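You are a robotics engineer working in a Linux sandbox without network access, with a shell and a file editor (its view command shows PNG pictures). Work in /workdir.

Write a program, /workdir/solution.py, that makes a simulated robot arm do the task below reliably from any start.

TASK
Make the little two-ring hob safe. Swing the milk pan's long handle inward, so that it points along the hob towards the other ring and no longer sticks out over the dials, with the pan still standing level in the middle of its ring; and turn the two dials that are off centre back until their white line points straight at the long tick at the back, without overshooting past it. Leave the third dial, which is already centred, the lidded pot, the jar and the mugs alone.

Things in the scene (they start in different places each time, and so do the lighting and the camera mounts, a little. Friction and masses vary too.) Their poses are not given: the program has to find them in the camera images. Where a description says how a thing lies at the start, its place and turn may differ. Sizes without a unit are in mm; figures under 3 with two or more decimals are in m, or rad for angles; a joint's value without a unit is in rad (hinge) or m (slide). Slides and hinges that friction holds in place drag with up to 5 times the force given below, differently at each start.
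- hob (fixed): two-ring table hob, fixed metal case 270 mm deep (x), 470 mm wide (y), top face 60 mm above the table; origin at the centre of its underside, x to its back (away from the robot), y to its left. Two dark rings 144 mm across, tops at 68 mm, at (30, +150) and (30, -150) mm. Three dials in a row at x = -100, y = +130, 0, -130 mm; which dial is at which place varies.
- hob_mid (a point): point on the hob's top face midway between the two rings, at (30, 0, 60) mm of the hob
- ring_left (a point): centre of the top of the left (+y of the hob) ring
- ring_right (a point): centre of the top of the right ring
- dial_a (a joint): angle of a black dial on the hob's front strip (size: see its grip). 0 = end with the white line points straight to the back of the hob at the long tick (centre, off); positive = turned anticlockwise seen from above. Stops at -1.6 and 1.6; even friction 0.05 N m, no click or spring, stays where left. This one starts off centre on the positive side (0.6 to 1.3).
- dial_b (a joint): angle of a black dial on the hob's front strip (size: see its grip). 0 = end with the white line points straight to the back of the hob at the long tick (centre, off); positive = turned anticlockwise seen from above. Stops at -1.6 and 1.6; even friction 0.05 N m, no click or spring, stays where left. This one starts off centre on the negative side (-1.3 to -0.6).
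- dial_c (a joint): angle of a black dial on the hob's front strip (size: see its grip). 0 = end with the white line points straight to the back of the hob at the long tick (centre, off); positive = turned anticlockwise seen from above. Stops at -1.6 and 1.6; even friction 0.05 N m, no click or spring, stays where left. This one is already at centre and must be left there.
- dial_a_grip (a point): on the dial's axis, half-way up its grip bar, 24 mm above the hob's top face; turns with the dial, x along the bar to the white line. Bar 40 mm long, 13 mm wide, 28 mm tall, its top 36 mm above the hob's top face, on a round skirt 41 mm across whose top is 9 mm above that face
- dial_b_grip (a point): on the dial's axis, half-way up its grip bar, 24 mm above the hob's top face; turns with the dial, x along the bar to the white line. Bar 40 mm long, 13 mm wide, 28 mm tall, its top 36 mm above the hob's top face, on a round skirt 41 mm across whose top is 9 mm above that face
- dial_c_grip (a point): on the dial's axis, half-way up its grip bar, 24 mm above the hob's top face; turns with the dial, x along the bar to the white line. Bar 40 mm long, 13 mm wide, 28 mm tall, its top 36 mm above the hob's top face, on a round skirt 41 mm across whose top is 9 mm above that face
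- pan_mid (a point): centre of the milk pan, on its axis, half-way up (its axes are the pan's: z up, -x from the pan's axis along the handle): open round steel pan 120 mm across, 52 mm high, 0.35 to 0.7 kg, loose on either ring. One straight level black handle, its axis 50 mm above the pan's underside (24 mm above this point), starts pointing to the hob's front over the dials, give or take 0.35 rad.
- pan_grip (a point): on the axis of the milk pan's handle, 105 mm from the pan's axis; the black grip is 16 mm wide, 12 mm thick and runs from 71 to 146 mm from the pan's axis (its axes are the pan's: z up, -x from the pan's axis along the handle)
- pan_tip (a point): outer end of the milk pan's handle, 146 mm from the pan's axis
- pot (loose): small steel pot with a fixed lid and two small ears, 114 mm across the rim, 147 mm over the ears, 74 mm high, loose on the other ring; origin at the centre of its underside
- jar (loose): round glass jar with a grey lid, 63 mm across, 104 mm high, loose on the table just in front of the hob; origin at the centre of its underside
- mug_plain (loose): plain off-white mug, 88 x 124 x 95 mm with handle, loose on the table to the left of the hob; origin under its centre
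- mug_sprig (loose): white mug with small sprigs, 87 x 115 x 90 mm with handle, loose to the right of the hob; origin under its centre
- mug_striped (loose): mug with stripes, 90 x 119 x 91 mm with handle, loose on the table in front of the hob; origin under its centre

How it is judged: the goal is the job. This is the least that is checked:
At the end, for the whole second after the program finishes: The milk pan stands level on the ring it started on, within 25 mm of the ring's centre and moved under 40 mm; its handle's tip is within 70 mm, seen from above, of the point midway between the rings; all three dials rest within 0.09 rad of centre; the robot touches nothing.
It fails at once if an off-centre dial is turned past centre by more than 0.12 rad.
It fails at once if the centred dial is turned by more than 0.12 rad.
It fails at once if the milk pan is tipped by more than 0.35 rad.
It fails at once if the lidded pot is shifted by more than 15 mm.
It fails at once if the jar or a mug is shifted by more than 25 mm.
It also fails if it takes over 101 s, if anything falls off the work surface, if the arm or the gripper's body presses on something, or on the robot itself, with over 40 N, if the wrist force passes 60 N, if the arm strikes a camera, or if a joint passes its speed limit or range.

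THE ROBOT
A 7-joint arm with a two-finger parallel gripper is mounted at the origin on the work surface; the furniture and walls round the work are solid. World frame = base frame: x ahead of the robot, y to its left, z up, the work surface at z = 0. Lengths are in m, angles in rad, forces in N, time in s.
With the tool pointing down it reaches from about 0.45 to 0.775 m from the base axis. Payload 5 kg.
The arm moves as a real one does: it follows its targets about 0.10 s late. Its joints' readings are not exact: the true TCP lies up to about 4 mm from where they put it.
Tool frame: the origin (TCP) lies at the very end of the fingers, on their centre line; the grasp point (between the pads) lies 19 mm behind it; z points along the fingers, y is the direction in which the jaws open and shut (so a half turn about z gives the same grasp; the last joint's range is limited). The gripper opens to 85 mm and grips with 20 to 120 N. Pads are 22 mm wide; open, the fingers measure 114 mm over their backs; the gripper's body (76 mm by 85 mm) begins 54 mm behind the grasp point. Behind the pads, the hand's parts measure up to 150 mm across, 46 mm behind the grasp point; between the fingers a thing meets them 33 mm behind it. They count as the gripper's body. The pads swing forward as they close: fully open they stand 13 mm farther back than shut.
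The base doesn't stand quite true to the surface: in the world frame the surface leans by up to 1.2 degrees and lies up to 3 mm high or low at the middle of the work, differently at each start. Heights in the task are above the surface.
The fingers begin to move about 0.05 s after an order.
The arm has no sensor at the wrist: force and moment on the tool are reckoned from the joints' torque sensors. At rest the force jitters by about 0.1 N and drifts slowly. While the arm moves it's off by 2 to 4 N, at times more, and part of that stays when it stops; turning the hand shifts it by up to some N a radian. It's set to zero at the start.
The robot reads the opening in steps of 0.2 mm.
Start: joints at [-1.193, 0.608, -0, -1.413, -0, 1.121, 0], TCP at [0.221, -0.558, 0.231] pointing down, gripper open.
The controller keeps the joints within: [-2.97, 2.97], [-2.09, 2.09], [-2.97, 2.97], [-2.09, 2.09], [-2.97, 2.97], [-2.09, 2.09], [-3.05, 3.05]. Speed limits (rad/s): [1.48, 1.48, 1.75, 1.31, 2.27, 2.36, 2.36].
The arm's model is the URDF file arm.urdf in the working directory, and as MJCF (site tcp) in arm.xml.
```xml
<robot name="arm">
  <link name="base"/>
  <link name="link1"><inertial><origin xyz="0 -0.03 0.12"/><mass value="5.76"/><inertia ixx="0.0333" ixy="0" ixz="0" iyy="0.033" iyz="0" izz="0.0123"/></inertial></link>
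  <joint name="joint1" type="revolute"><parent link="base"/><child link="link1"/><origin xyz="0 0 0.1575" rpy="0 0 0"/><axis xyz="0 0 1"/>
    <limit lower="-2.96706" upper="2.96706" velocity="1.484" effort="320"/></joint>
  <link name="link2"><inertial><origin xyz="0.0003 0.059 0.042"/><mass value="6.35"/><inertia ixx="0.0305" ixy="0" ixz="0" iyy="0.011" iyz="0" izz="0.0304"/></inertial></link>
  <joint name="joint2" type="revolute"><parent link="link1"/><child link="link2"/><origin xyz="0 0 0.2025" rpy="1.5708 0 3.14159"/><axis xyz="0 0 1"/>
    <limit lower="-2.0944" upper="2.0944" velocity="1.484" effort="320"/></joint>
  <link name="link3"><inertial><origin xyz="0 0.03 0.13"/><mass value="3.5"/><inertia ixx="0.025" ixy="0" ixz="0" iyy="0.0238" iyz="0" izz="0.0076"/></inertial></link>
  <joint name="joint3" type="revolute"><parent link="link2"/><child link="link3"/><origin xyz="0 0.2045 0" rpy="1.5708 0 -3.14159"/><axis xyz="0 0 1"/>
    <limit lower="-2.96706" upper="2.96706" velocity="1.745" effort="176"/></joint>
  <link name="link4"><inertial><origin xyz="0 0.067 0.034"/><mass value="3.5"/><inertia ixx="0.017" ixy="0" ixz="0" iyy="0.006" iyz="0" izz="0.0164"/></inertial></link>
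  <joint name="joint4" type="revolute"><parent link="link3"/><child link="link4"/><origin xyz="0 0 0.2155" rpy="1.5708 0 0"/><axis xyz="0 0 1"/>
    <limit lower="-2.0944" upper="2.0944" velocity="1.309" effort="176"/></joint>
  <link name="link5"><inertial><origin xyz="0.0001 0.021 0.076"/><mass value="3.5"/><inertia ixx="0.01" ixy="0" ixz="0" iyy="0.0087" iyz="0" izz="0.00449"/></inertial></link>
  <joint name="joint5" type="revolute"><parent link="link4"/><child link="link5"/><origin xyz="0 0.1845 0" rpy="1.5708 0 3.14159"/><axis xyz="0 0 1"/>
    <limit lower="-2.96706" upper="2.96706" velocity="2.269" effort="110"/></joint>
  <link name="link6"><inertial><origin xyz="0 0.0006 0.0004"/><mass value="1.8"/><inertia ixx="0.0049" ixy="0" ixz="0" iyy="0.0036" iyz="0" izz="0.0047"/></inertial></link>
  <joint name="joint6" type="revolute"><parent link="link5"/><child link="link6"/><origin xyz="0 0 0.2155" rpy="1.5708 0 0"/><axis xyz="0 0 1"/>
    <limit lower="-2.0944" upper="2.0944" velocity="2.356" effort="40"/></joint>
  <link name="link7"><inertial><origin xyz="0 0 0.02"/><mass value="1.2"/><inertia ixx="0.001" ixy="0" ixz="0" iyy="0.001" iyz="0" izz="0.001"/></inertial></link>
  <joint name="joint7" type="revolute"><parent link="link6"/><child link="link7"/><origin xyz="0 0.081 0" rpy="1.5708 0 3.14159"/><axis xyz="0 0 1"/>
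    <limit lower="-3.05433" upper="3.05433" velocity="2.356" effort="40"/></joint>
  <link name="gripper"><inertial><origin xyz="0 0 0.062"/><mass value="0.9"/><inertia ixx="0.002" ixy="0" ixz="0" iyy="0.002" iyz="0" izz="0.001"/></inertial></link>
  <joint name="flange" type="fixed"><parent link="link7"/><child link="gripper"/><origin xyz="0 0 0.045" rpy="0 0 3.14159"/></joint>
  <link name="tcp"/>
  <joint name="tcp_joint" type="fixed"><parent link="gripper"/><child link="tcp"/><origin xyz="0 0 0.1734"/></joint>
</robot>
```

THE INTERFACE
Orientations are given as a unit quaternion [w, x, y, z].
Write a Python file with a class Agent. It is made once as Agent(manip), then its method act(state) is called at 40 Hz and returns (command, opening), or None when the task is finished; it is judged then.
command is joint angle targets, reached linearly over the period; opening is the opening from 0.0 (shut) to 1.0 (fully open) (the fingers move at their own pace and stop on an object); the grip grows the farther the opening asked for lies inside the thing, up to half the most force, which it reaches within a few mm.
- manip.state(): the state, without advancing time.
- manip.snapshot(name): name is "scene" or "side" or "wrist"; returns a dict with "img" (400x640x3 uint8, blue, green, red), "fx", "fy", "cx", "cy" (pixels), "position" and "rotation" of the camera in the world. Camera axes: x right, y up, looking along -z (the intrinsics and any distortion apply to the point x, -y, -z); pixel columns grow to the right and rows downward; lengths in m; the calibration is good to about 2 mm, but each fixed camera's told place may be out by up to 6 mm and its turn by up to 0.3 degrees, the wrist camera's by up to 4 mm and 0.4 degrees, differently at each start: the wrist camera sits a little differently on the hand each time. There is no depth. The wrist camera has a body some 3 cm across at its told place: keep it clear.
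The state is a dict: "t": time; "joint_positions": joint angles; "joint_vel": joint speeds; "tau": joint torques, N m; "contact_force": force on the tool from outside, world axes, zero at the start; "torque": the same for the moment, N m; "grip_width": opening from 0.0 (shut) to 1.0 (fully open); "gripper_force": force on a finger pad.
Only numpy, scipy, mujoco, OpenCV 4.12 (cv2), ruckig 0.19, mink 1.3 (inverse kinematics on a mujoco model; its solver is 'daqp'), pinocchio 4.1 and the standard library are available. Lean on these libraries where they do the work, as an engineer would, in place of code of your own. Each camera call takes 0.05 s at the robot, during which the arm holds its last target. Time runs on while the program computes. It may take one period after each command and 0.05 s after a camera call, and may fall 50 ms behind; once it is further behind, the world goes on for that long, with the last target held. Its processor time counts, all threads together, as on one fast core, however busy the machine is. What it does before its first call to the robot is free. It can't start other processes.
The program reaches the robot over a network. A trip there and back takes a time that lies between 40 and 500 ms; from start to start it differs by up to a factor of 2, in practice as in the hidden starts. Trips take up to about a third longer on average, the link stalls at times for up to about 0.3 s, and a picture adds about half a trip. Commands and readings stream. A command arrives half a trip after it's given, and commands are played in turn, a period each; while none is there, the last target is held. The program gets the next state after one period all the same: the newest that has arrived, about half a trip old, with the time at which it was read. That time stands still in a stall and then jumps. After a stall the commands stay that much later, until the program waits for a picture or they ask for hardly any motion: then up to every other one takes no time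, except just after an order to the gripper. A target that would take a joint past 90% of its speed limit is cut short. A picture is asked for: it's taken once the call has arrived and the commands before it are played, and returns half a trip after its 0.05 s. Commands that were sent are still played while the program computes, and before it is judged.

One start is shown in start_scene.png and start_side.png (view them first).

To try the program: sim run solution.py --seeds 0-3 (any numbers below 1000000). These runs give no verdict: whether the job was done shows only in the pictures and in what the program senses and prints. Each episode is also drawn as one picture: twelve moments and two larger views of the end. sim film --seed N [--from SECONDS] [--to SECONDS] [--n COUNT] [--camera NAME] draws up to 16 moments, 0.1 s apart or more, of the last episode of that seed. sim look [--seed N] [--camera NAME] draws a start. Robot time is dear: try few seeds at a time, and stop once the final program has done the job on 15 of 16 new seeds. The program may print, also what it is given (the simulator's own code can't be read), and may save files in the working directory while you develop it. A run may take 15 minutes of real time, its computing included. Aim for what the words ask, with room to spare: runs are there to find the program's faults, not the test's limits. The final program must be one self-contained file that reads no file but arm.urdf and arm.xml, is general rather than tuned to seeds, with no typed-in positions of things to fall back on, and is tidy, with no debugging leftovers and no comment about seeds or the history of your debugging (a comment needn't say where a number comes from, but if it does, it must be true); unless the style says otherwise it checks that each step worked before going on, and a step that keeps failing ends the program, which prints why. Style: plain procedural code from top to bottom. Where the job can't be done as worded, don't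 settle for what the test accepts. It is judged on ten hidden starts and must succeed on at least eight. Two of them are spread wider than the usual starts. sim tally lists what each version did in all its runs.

View /workdir/start_scene.png

View /workdir/start_side.png

```bash
cd /workdir; ls -la; cat arm.xml; sim --help; sim run --help; sim look --help; sim film --help; nproc
```

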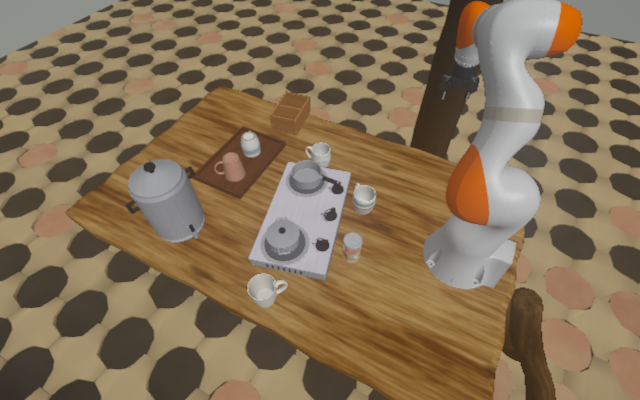

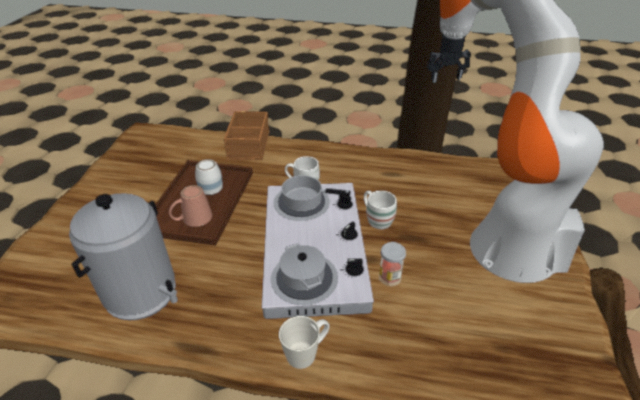

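```text
total 732
drwxr-xr-x  3 agent agent   4096 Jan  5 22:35 .
drwxr-xr-x 23 root  root    4096 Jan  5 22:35 ..
-rw-r--r--  1 agent agent   3293 Jan  1  1970 arm.urdf
-rw-r--r--  1 agent agent   2247 Jan  1  1970 arm.xml
drwxr-xr-x  2 agent agent   4096 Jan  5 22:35 pics
-rw-r--r--  1 agent agent 322482 Jan  1  1970 start_scene.png
-rw-r--r--  1 agent agent 403345 Jan  1  1970 start_side.png
<mujoco model="arm">
  <compiler angle="radian" eulerseq="XYZ"/>
  <worldbody>
    <body name="link1" pos="0 0 0.1575" euler="0 0 0">
      <joint name="joint1" axis="0 0 1" range="-2.96706 2.96706" armature="6.59"/>
      <inertial pos="0 -0.03 0.12" mass="5.76" fullinertia="0.0333 0.033 0.0123 0 0 0"/>
      <body name="link2" pos="0 0 0.2025" euler="1.5708 0 3.14159">
        <joint name="joint2" axis="0 0 1" range="-2.0944 2.0944" armature="6.58"/>
        <inertial pos="0.0003 0.059 0.042" mass="6.35" fullinertia="0.0305 0.011 0.0304 0 0 0"/>
        <body name="link3" pos="0 0.2045 0" euler="1.5708 0 -3.14159">
          <joint name="joint3" axis="0 0 1" range="-2.96706 2.96706" armature="3.12"/>
          <inertial pos="0 0.03 0.13" mass="3.5" fullinertia="0.025 0.0238 0.0076 0 0 0"/>
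          <body name="link4" pos="0 0 0.2155" euler="1.5708 0 0">
            <joint name="joint4" axis="0 0 1" range="-2.0944 2.0944" armature="3.12"/>
            <inertial pos="0 0.067 0.034" mass="3.5" fullinertia="0.017 0.006 0.0164 0 0 0"/>
            <body name="link5" pos="0 0.1845 0" euler="1.5708 0 3.14159">
              <joint name="joint5" axis="0 0 1" range="-2.96706 2.96706" armature="1.76"/>
              <inertial pos="0.0001 0.021 0.076" mass="3.5" fullinertia="0.01 0.0087 0.00449 0 0 0"/>
              <body name="link6" pos="0 0 0.2155" euler="1.5708 0 0">
                <joint name="joint6" axis="0 0 1" range="-2.0944 2.0944" armature="0.512"/>
                <inertial pos="0 0.0006 0.0004" mass="1.8" fullinertia="0.0049 0.0036 0.0047 0 0 0"/>
                <body name="link7" pos="0 0.081 0" euler="1.5708 0 3.14159">
                  <joint name="joint7" axis="0 0 1" range="-3.05433 3.05433" armature="0.504"/>
                  <inertial pos="0 0 0.02" mass="1.2" fullinertia="0.001 0.001 0.001 0 0 0"/>
                  <body name="gripper" pos="0 0 0.045" euler="0 0 3.14159">
                    <inertial pos="0 0 0.062" mass="0.9" diaginertia="0.002 0.002 0.001"/>
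                    <site name="tcp" pos="0 0 0.1734"/>
                  </body>
                </body>
              </body>
            </body>
          </body>
        </body>
      </body>
    </body>
  </worldbody>
</mujoco>usage: sim [-h] {run,look,film,tally} ...

positional arguments:
  {run,look,film,tally}

options:
  -h, --help            show this help message and exit
usage: sim run [-h] [--seeds SEEDS] [--film] program

positional arguments:
  program

options:
  -h, --help     show this help message and exit
  --seeds SEEDS
  --film
usage: sim look [-h] [--seed SEED] [--camera CAMERA]

options:
  -h, --help       show this help message and exit
  --seed SEED
  --camera CAMERA
usage: sim film [-h] [--seed SEED] [--from START] [--to STOP] [--n N]
                [--camera CAMERA]

options:
  -h, --help       show this help message and exit
  --seed SEED
  --from START
  --to STOP
  --n N
  --camera CAMERA
4
```

```bash
cd /workdir; for s in 1 2 3 4 5 6; do sim look --seed $s --camera side; done; sim look --seed 1 --camera wrist; ls pics; sim tally
```

```text
picture: /workdir/pics/look_1.png
picture: /workdir/pics/look_2.png
picture: /workdir/pics/look_3.png
picture: /workdir/pics/look_4.png
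picture: /workdir/pics/look_5.png
picture: /workdir/pics/look_6.png
picture: /workdir/pics/look_7.png
look_1.png
look_2.png
look_3.png
look_4.png
look_5.png
look_6.png
look_7.png
no runs yet
```

```bash
cd /workdir; python -c "
import cv2,numpy as np
I=[cv2.imread(f'pics/look_{i}.png') for i in range(1,8)]
print([i.shape for i in I])
I.append(I[0]*0)
cv2.imwrite('m.png',np.vstack([np.hstack(I[i:i+2]) for i in range(0,8,2)]))"
```

View /workdir/m.png

```text
[(400, 640, 3), (400, 640, 3), (400, 640, 3), (400, 640, 3), (400, 640, 3), (400, 640, 3), (400, 640, 3)]
```

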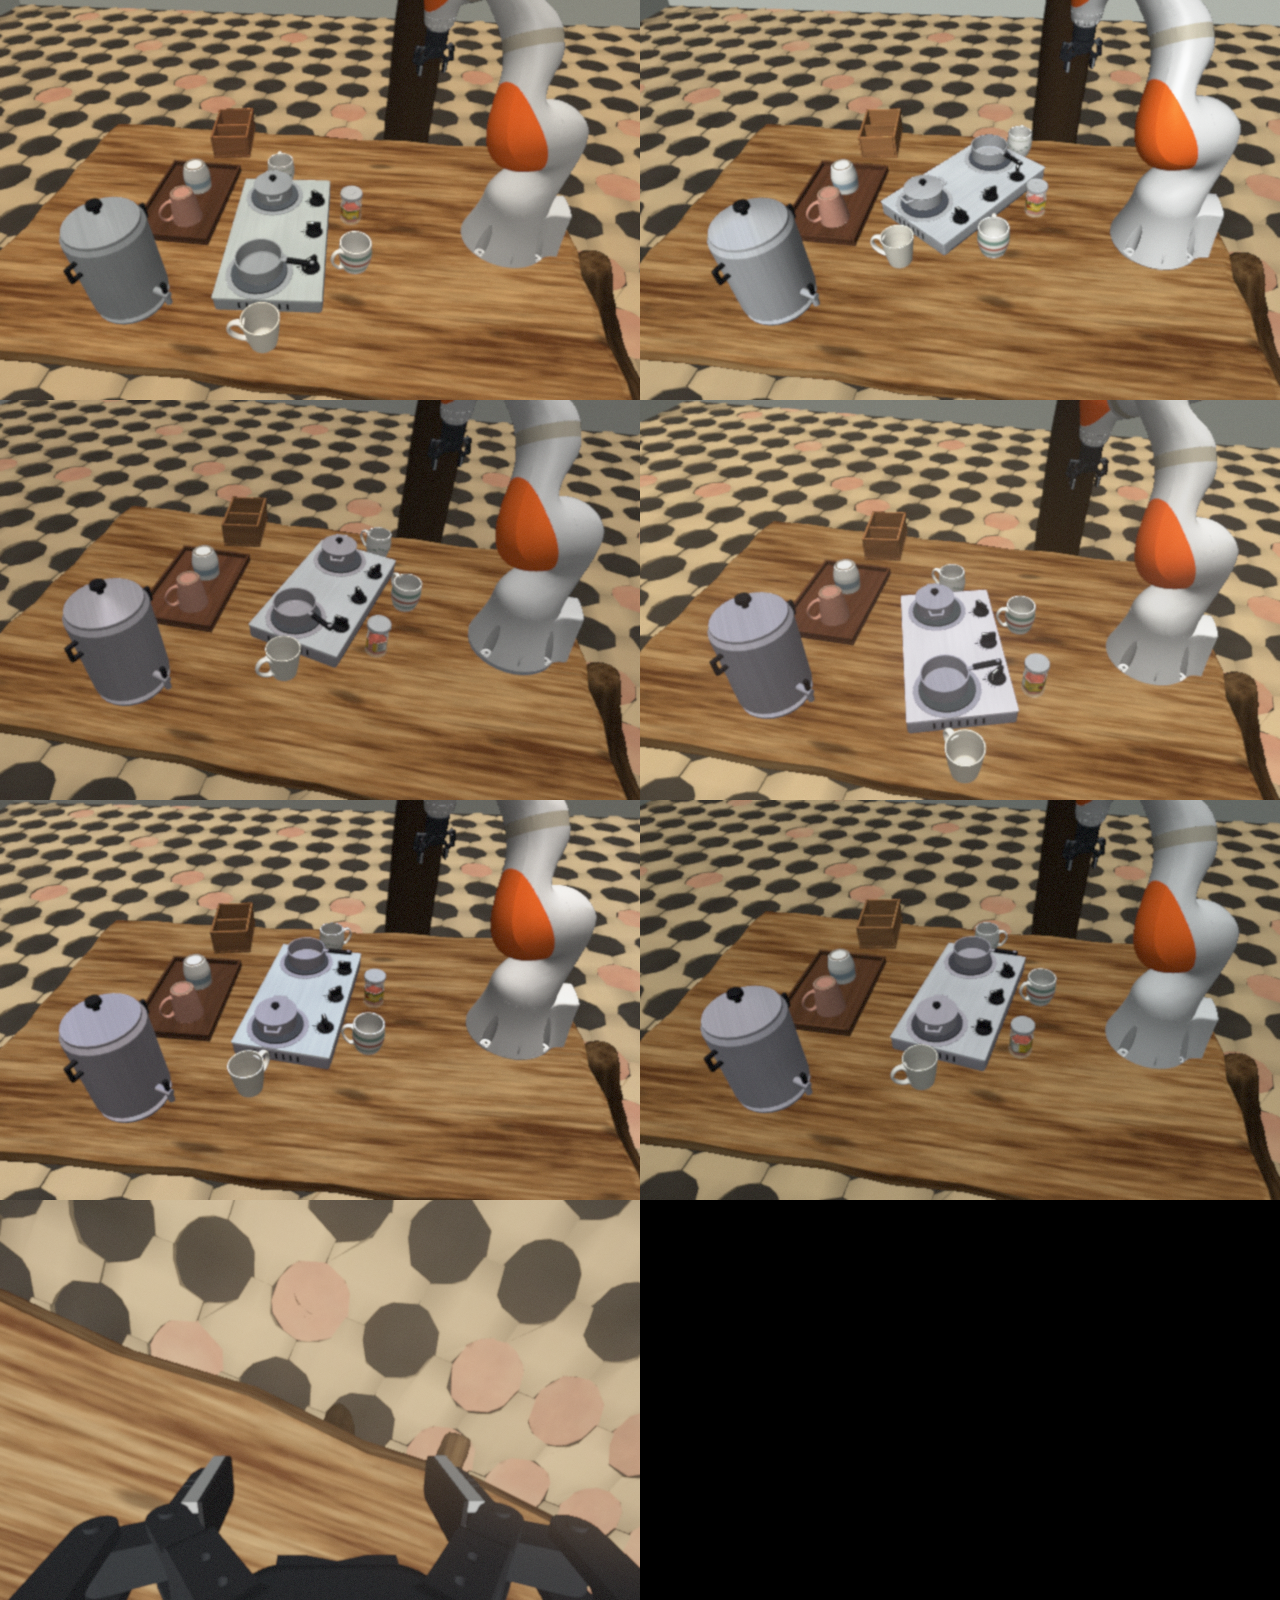

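```bash
cd /workdir; mkdir -p data; cat > probe0.py <<'E'
import numpy as np, mujoco, pickle
class Agent:
    def __init__(s,manip):
        s.m=manip
        m=mujoco.MjModel.from_xml_path('arm.xml'); d=mujoco.MjData(m)
        st=manip.state(); print(st)
        d.qpos[:]=st['joint_positions']; mujoco.mj_kinematics(m,d)
        p=d.site_xpos[0];R=d.site_xmat[0].reshape(3,3); print(p,R)
        for n in ['scene','side','wrist']:
            c=manip.snapshot(n); print(n,{k:v for k,v in c.items() if k!='img'}, manip.state()['t'])
        print(R.T@(np.array(c['position'])-p))
        r=np.array(c['rotation'])
        if r.size==4:
            o=np.zeros(9); mujoco.mju_quat2Mat(o,r); r=o
        print(R.T@r.reshape(3,3))
    def act(s,st): return None
E
sim run probe0.py --seeds 1
```

```text
seed 1: ran (2.36 s)
  peaks (forces smoothed over 0.04 s; joint_speed as a share of its limit): {'wrist_N': 0.03, 'joint_speed': 0.0}
  printed:
    {'t': 0.0, 'joint_positions': array([-1.19299893e+00,  6.07802455e-01,  1.06272417e-06, -1.41320318e+00,
            1.47548356e-06,  1.12060334e+00, -2.14645369e-06]), 'joint_vel': array([-0.0005958 ,  0.00016664,  0.00056334,  0.00059496,  0.00027733,
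            0.00056898,  0.00018157]), 'tau': array([ 9.04985058e-01, -5.79096419e+01,  2.62924441e-02,  2.39880528e+01,
           -5.69905814e-01,  1.75804367e-02,  3.78498120e-02]), 'contact_force': array([0., 0., 0.]), 'torque': array([ 0.00323495, -0.00740143,  0.00218979]), 'gripper_force': 0.0, 'grip_width': 1.0011475409836064}
    [ 0.22131878 -0.55767215  0.23131668] [[ 3.68878546e-01 -9.29477605e-01 -3.45114900e-06]
     [-9.29477605e-01 -3.68878546e-01  1.90424156e-05]
     [-1.89725537e-05 -3.81657289e-06 -1.00000000e+00]]
    scene {'fx': 346.3620803802932, 'fy': 346.3620803802932, 'cx': 323.9923330970656, 'cy': 194.8219130991482, 'position': array([0.17884244, 0.75493221, 1.11310292]), 'rotation': array([-0.22980561, -0.07466004,  0.32257079,  0.91518487])} 0.25
    side {'fx': 459.86471478030273, 'fy': 459.86471478030273, 'cx': 327.7694042066692, 'cy': 197.72172894918907, 'position': array([0.39758703, 1.010273  , 0.9674109 ]), 'rotation': array([-0.05990923, -0.02152716,  0.41786643,  0.90627541])} 0.5833
    wrist {'fx': 322.30144970402444, 'fy': 322.30144970402444, 'cx': 318.2097672146822, 'cy': 197.93869825394998, 'position': array([ 0.25320373, -0.62024167,  0.37353946]), 'rotation': array([-0.18582411,  0.0269773 , -0.13883801,  0.97235057])} 0.95
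    [ 0.06991594 -0.00655634 -0.14222408]
    [[-1.62667185e-05  9.59998134e-01  2.80006397e-01]
     [ 9.99999623e-01  2.58578492e-04 -8.28438779e-04]
     [-8.67703314e-04  2.80006278e-01 -9.59997777e-01]]
1 run
```

```bash
cd /workdir; cat > probe1.py <<'E'
import numpy as np, mujoco, pickle, time, os
from scipy.spatial.transform import Rotation as Rot
m=mujoco.MjModel.from_xml_path('arm.xml'); d=mujoco.MjData(m)
def fk(q):
    d.qpos[:]=q; mujoco.mj_kinematics(m,d); mujoco.mj_comPos(m,d)
    return d.site_xpos[0].copy(), d.site_xmat[0].reshape(3,3).copy()
def ik(q,p,R):
    q=q.copy()
    for i in range(200):
        p0,R0=fk(q); e=np.r_[p-p0,Rot.from_matrix(R@R0.T).as_rotvec()]
        J=np.zeros((6,7)); mujoco.mj_jacSite(m,d,J[:3],J[3:],0); J[:,2]=0
        q+=np.clip(np.linalg.pinv(J)@e,-.1,.1)
    return q
def down(yaw,tilt=0): return (Rot.from_euler('z',yaw)*Rot.from_euler('y',-tilt)*Rot.from_euler('x',np.pi)).as_matrix()
class Agent:
    def __init__(s,manip):
        s.m=manip; s.g=s.run()
    def run(s):
        out=[]
        def snap(n):
            c=s.m.snapshot(n); c['name']=n; c['state']=s.m.state(); out.append(c)
        snap('scene');snap('side')
        q=s.m.state()['joint_positions']
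        for p,yaw,tilt,op,T in [((.53,0,.34),0,.2,1,2.2),((.5,0,.2),0,0,.4,1.2)]:
            q1=ik(q,np.array(p),down(yaw,tilt)); print(q1)
            for u in np.linspace(0,1,int(T*40)): yield q+(q1-q)*(u*u*(3-2*u)),op
            q=q1
            for i in range(12): yield q,op
            snap('wrist')
        pickle.dump(out,open(f'data/p1_{time.time():.3f}.pkl','wb'))
    def act(s,st): return next(s.g,None)
E
sim run probe1.py --seeds 1-4; ls data; python -c "
import cv2,numpy as np,pickle,glob
D=[pickle.load(open(f,'rb')) for f in sorted(glob.glob('data/p1*'))]
cv2.imwrite('m.png',np.vstack([np.hstack([c['img'] for c in d[2:]]) for d in D]))"
```

View /workdir/m.png

```text
seed 1: ran (6.74 s)
  peaks (forces smoothed over 0.04 s; joint_speed as a share of its limit): {'wrist_N': 2.84, 'joint_speed': 0.55}
  printed:
    [-5.83086963e-06  2.26435787e-01  5.88791254e-06 -1.69086521e+00
     -4.66220345e-06  1.02428900e+00  6.08927058e-06]
    [-4.75273126e-06  4.43016998e-01  5.88791254e-06 -1.77144512e+00
     -7.78049381e-06  9.27127886e-01  7.96332087e-06]
seed 2: ran (6.5 s)
  peaks (forces smoothed over 0.04 s; joint_speed as a share of its limit): {'wrist_N': 1.66, 'joint_speed': 0.55}
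  printed:
    [-1.03443538e-06  2.26435787e-01  2.04966868e-07 -1.69086521e+00
     -3.02616697e-06  1.02428900e+00  4.76582533e-06]
    [-2.97590387e-07  4.43016998e-01  2.04966868e-07 -1.77144512e+00
     -4.73497326e-06  9.27127886e-01  5.45641350e-06]
seed 3: ran (6.37 s)
  peaks (forces smoothed over 0.04 s; joint_speed as a share of its limit): {'wrist_N': 1.89, 'joint_speed': 0.55}
  printed:
    [-3.83706566e-06  2.26435787e-01  3.52559940e-06 -1.69086521e+00
     -3.98212824e-06  1.02428900e+00  5.53913474e-06]
    [-2.90079770e-06  4.43016998e-01  3.52559940e-06 -1.77144512e+00
     -6.51451775e-06  9.27127886e-01  6.92123802e-06]
seed 4: ran (6.69 s)
  peaks (forces smoothed over 0.04 s; joint_speed as a share of its limit): {'wrist_N': 3.1, 'joint_speed': 0.55}
  printed:
    [ 2.74126440e-07  2.26435787e-01 -1.34545274e-06 -1.69086521e+00
     -2.57982397e-06  1.02428900e+00  4.40476338e-06]
    [ 9.17859866e-07  4.43016998e-01 -1.34545274e-06 -1.77144512e+00
     -3.90409522e-06  9.27127886e-01  4.77247975e-06]
seed 1 drawn, picture: /workdir/pics/film_5_1.png
seed 2 drawn, picture: /workdir/pics/film_5_2.png
seed 3 drawn, picture: /workdir/pics/film_5_3.png
seed 4 drawn, picture: /workdir/pics/film_5_4.png
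4 run
p1_1799188612.970.pkl
p1_1799188613.009.pkl
p1_1799188613.272.pkl
p1_1799188613.476.pkl
```

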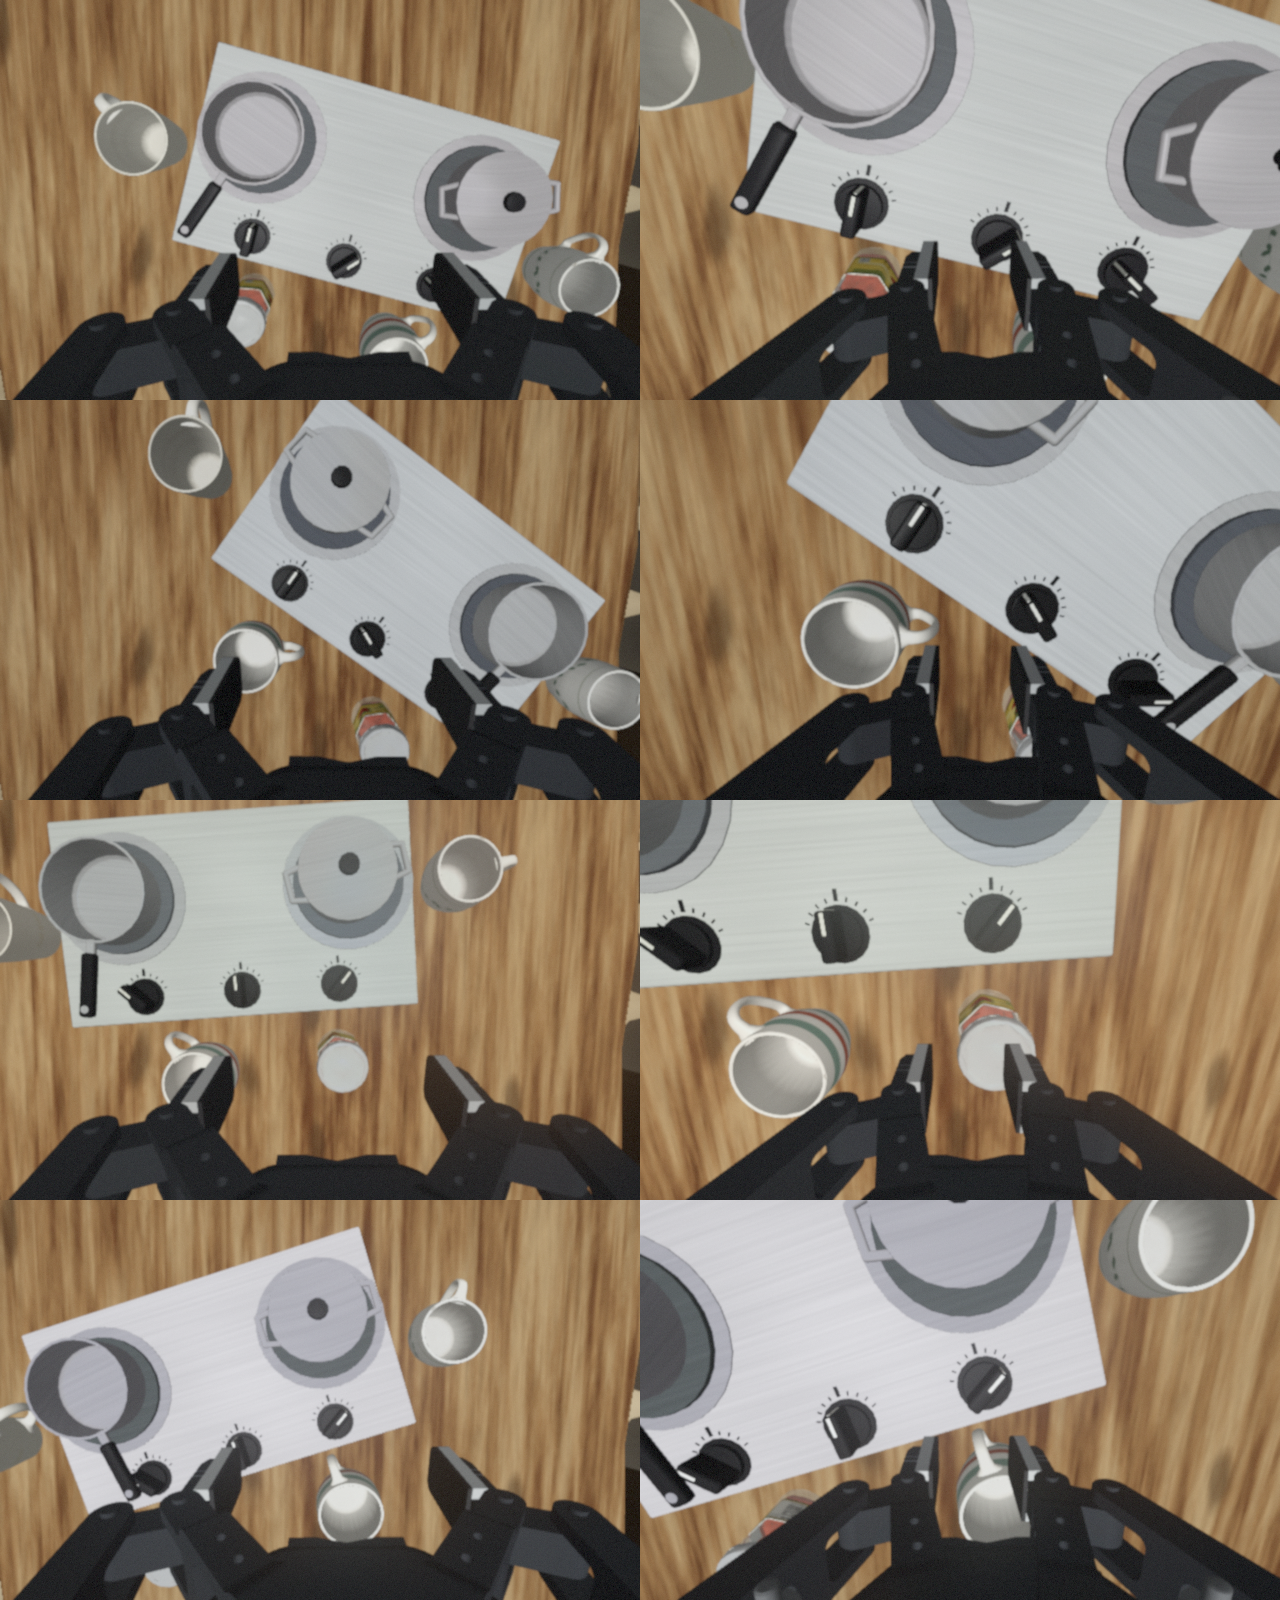

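```bash
cd /workdir; cat > t0.py <<'E'
import cv2,numpy as np,pickle,glob
from probe1 import *
np.set_printoptions(precision=4,suppress=True)
D=[pickle.load(open(f,'rb')) for f in sorted(glob.glob('data/p1*'))]
rows=[]
for dd in D:
    for c in dd[2:]:
        p,R=fk(c['state']['joint_positions']); Rc=Rot.from_quat(c['rotation'],scalar_first=True).as_matrix()
        print(R.T@(c['position']-p),Rot.from_matrix(R.T@Rc).as_rotvec(),c['fx'],c['cx'],c['cy'],c['state']['contact_force'])
    row=[]
    for c in dd[:2]:
        Rc=Rot.from_quat(c['rotation'],scalar_first=True).as_matrix()
        X,Y=np.meshgrid(np.arange(.15,1.1,.0025),np.arange(-.55,.55,.0025))
        P=(np.dstack([X,Y,X*0+.06])-c['position'])@Rc
        im=cv2.remap(c['img'],np.float32(c['cx']-c['fx']*P[...,0]/P[...,2]),np.float32(c['cy']+c['fy']*P[...,1]/P[...,2]),1)
        f=im.astype(float); g=np.clip((f[...,0]+5)/(f[...,2]+5),0,1)
        row+=[im,cv2.cvtColor(np.uint8(g*255),8)]
    rows.append(np.hstack(row))
cv2.imwrite('m.png',np.vstack(rows))
z=lambda im:cv2.resize(im,None,fx=4,fy=4,interpolation=cv2.INTER_CUBIC)
cv2.imwrite('z.png',z(D[0][3]['img'][0:270,70:400]))
E
python t0.py
```

View /workdir/m.png

View /workdir/z.png

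```text
[ 0.0699 -0.0066 -0.1422] [2.0687 2.069  0.2947] 322.30144970402444 318.2097672146822 197.93869825394998 [-0.7205 -2.3941 -1.5223]
[ 0.0699 -0.0066 -0.1422] [2.0687 2.069  0.2947] 322.30144970402444 318.2097672146822 197.93869825394998 [-2.074   0.7239  0.0818]
[ 0.0699 -0.0065 -0.1422] [2.0687 2.069  0.2947] 322.30144970402444 318.2097672146822 197.93869825394998 [ 0.2523 -0.911  -0.4848]
[ 0.0699 -0.0066 -0.1422] [2.0687 2.069  0.2947] 322.30144970402444 318.2097672146822 197.93869825394998 [1.6048 1.2585 1.0264]
[ 0.0699 -0.0065 -0.1422] [2.0687 2.0691 0.2947] 322.30144970402444 318.2097672146822 197.93869825394998 [1.6013 4.6791 0.527 ]
[ 0.0699 -0.0066 -0.1422] [2.0687 2.069  0.2947] 322.30144970402444 318.2097672146822 197.93869825394998 [2.6682 5.4448 1.8488]
[ 0.0699 -0.0065 -0.1422] [2.0687 2.0691 0.2947] 322.30144970402444 318.2097672146822 197.93869825394998 [ 4.2896 -2.0608  0.3921]
[ 0.0699 -0.0066 -0.1424] [2.0688 2.0691 0.2945] 322.30144970402444 318.2097672146822 197.93869825394998 [4.9647 0.1756 0.8631]
```

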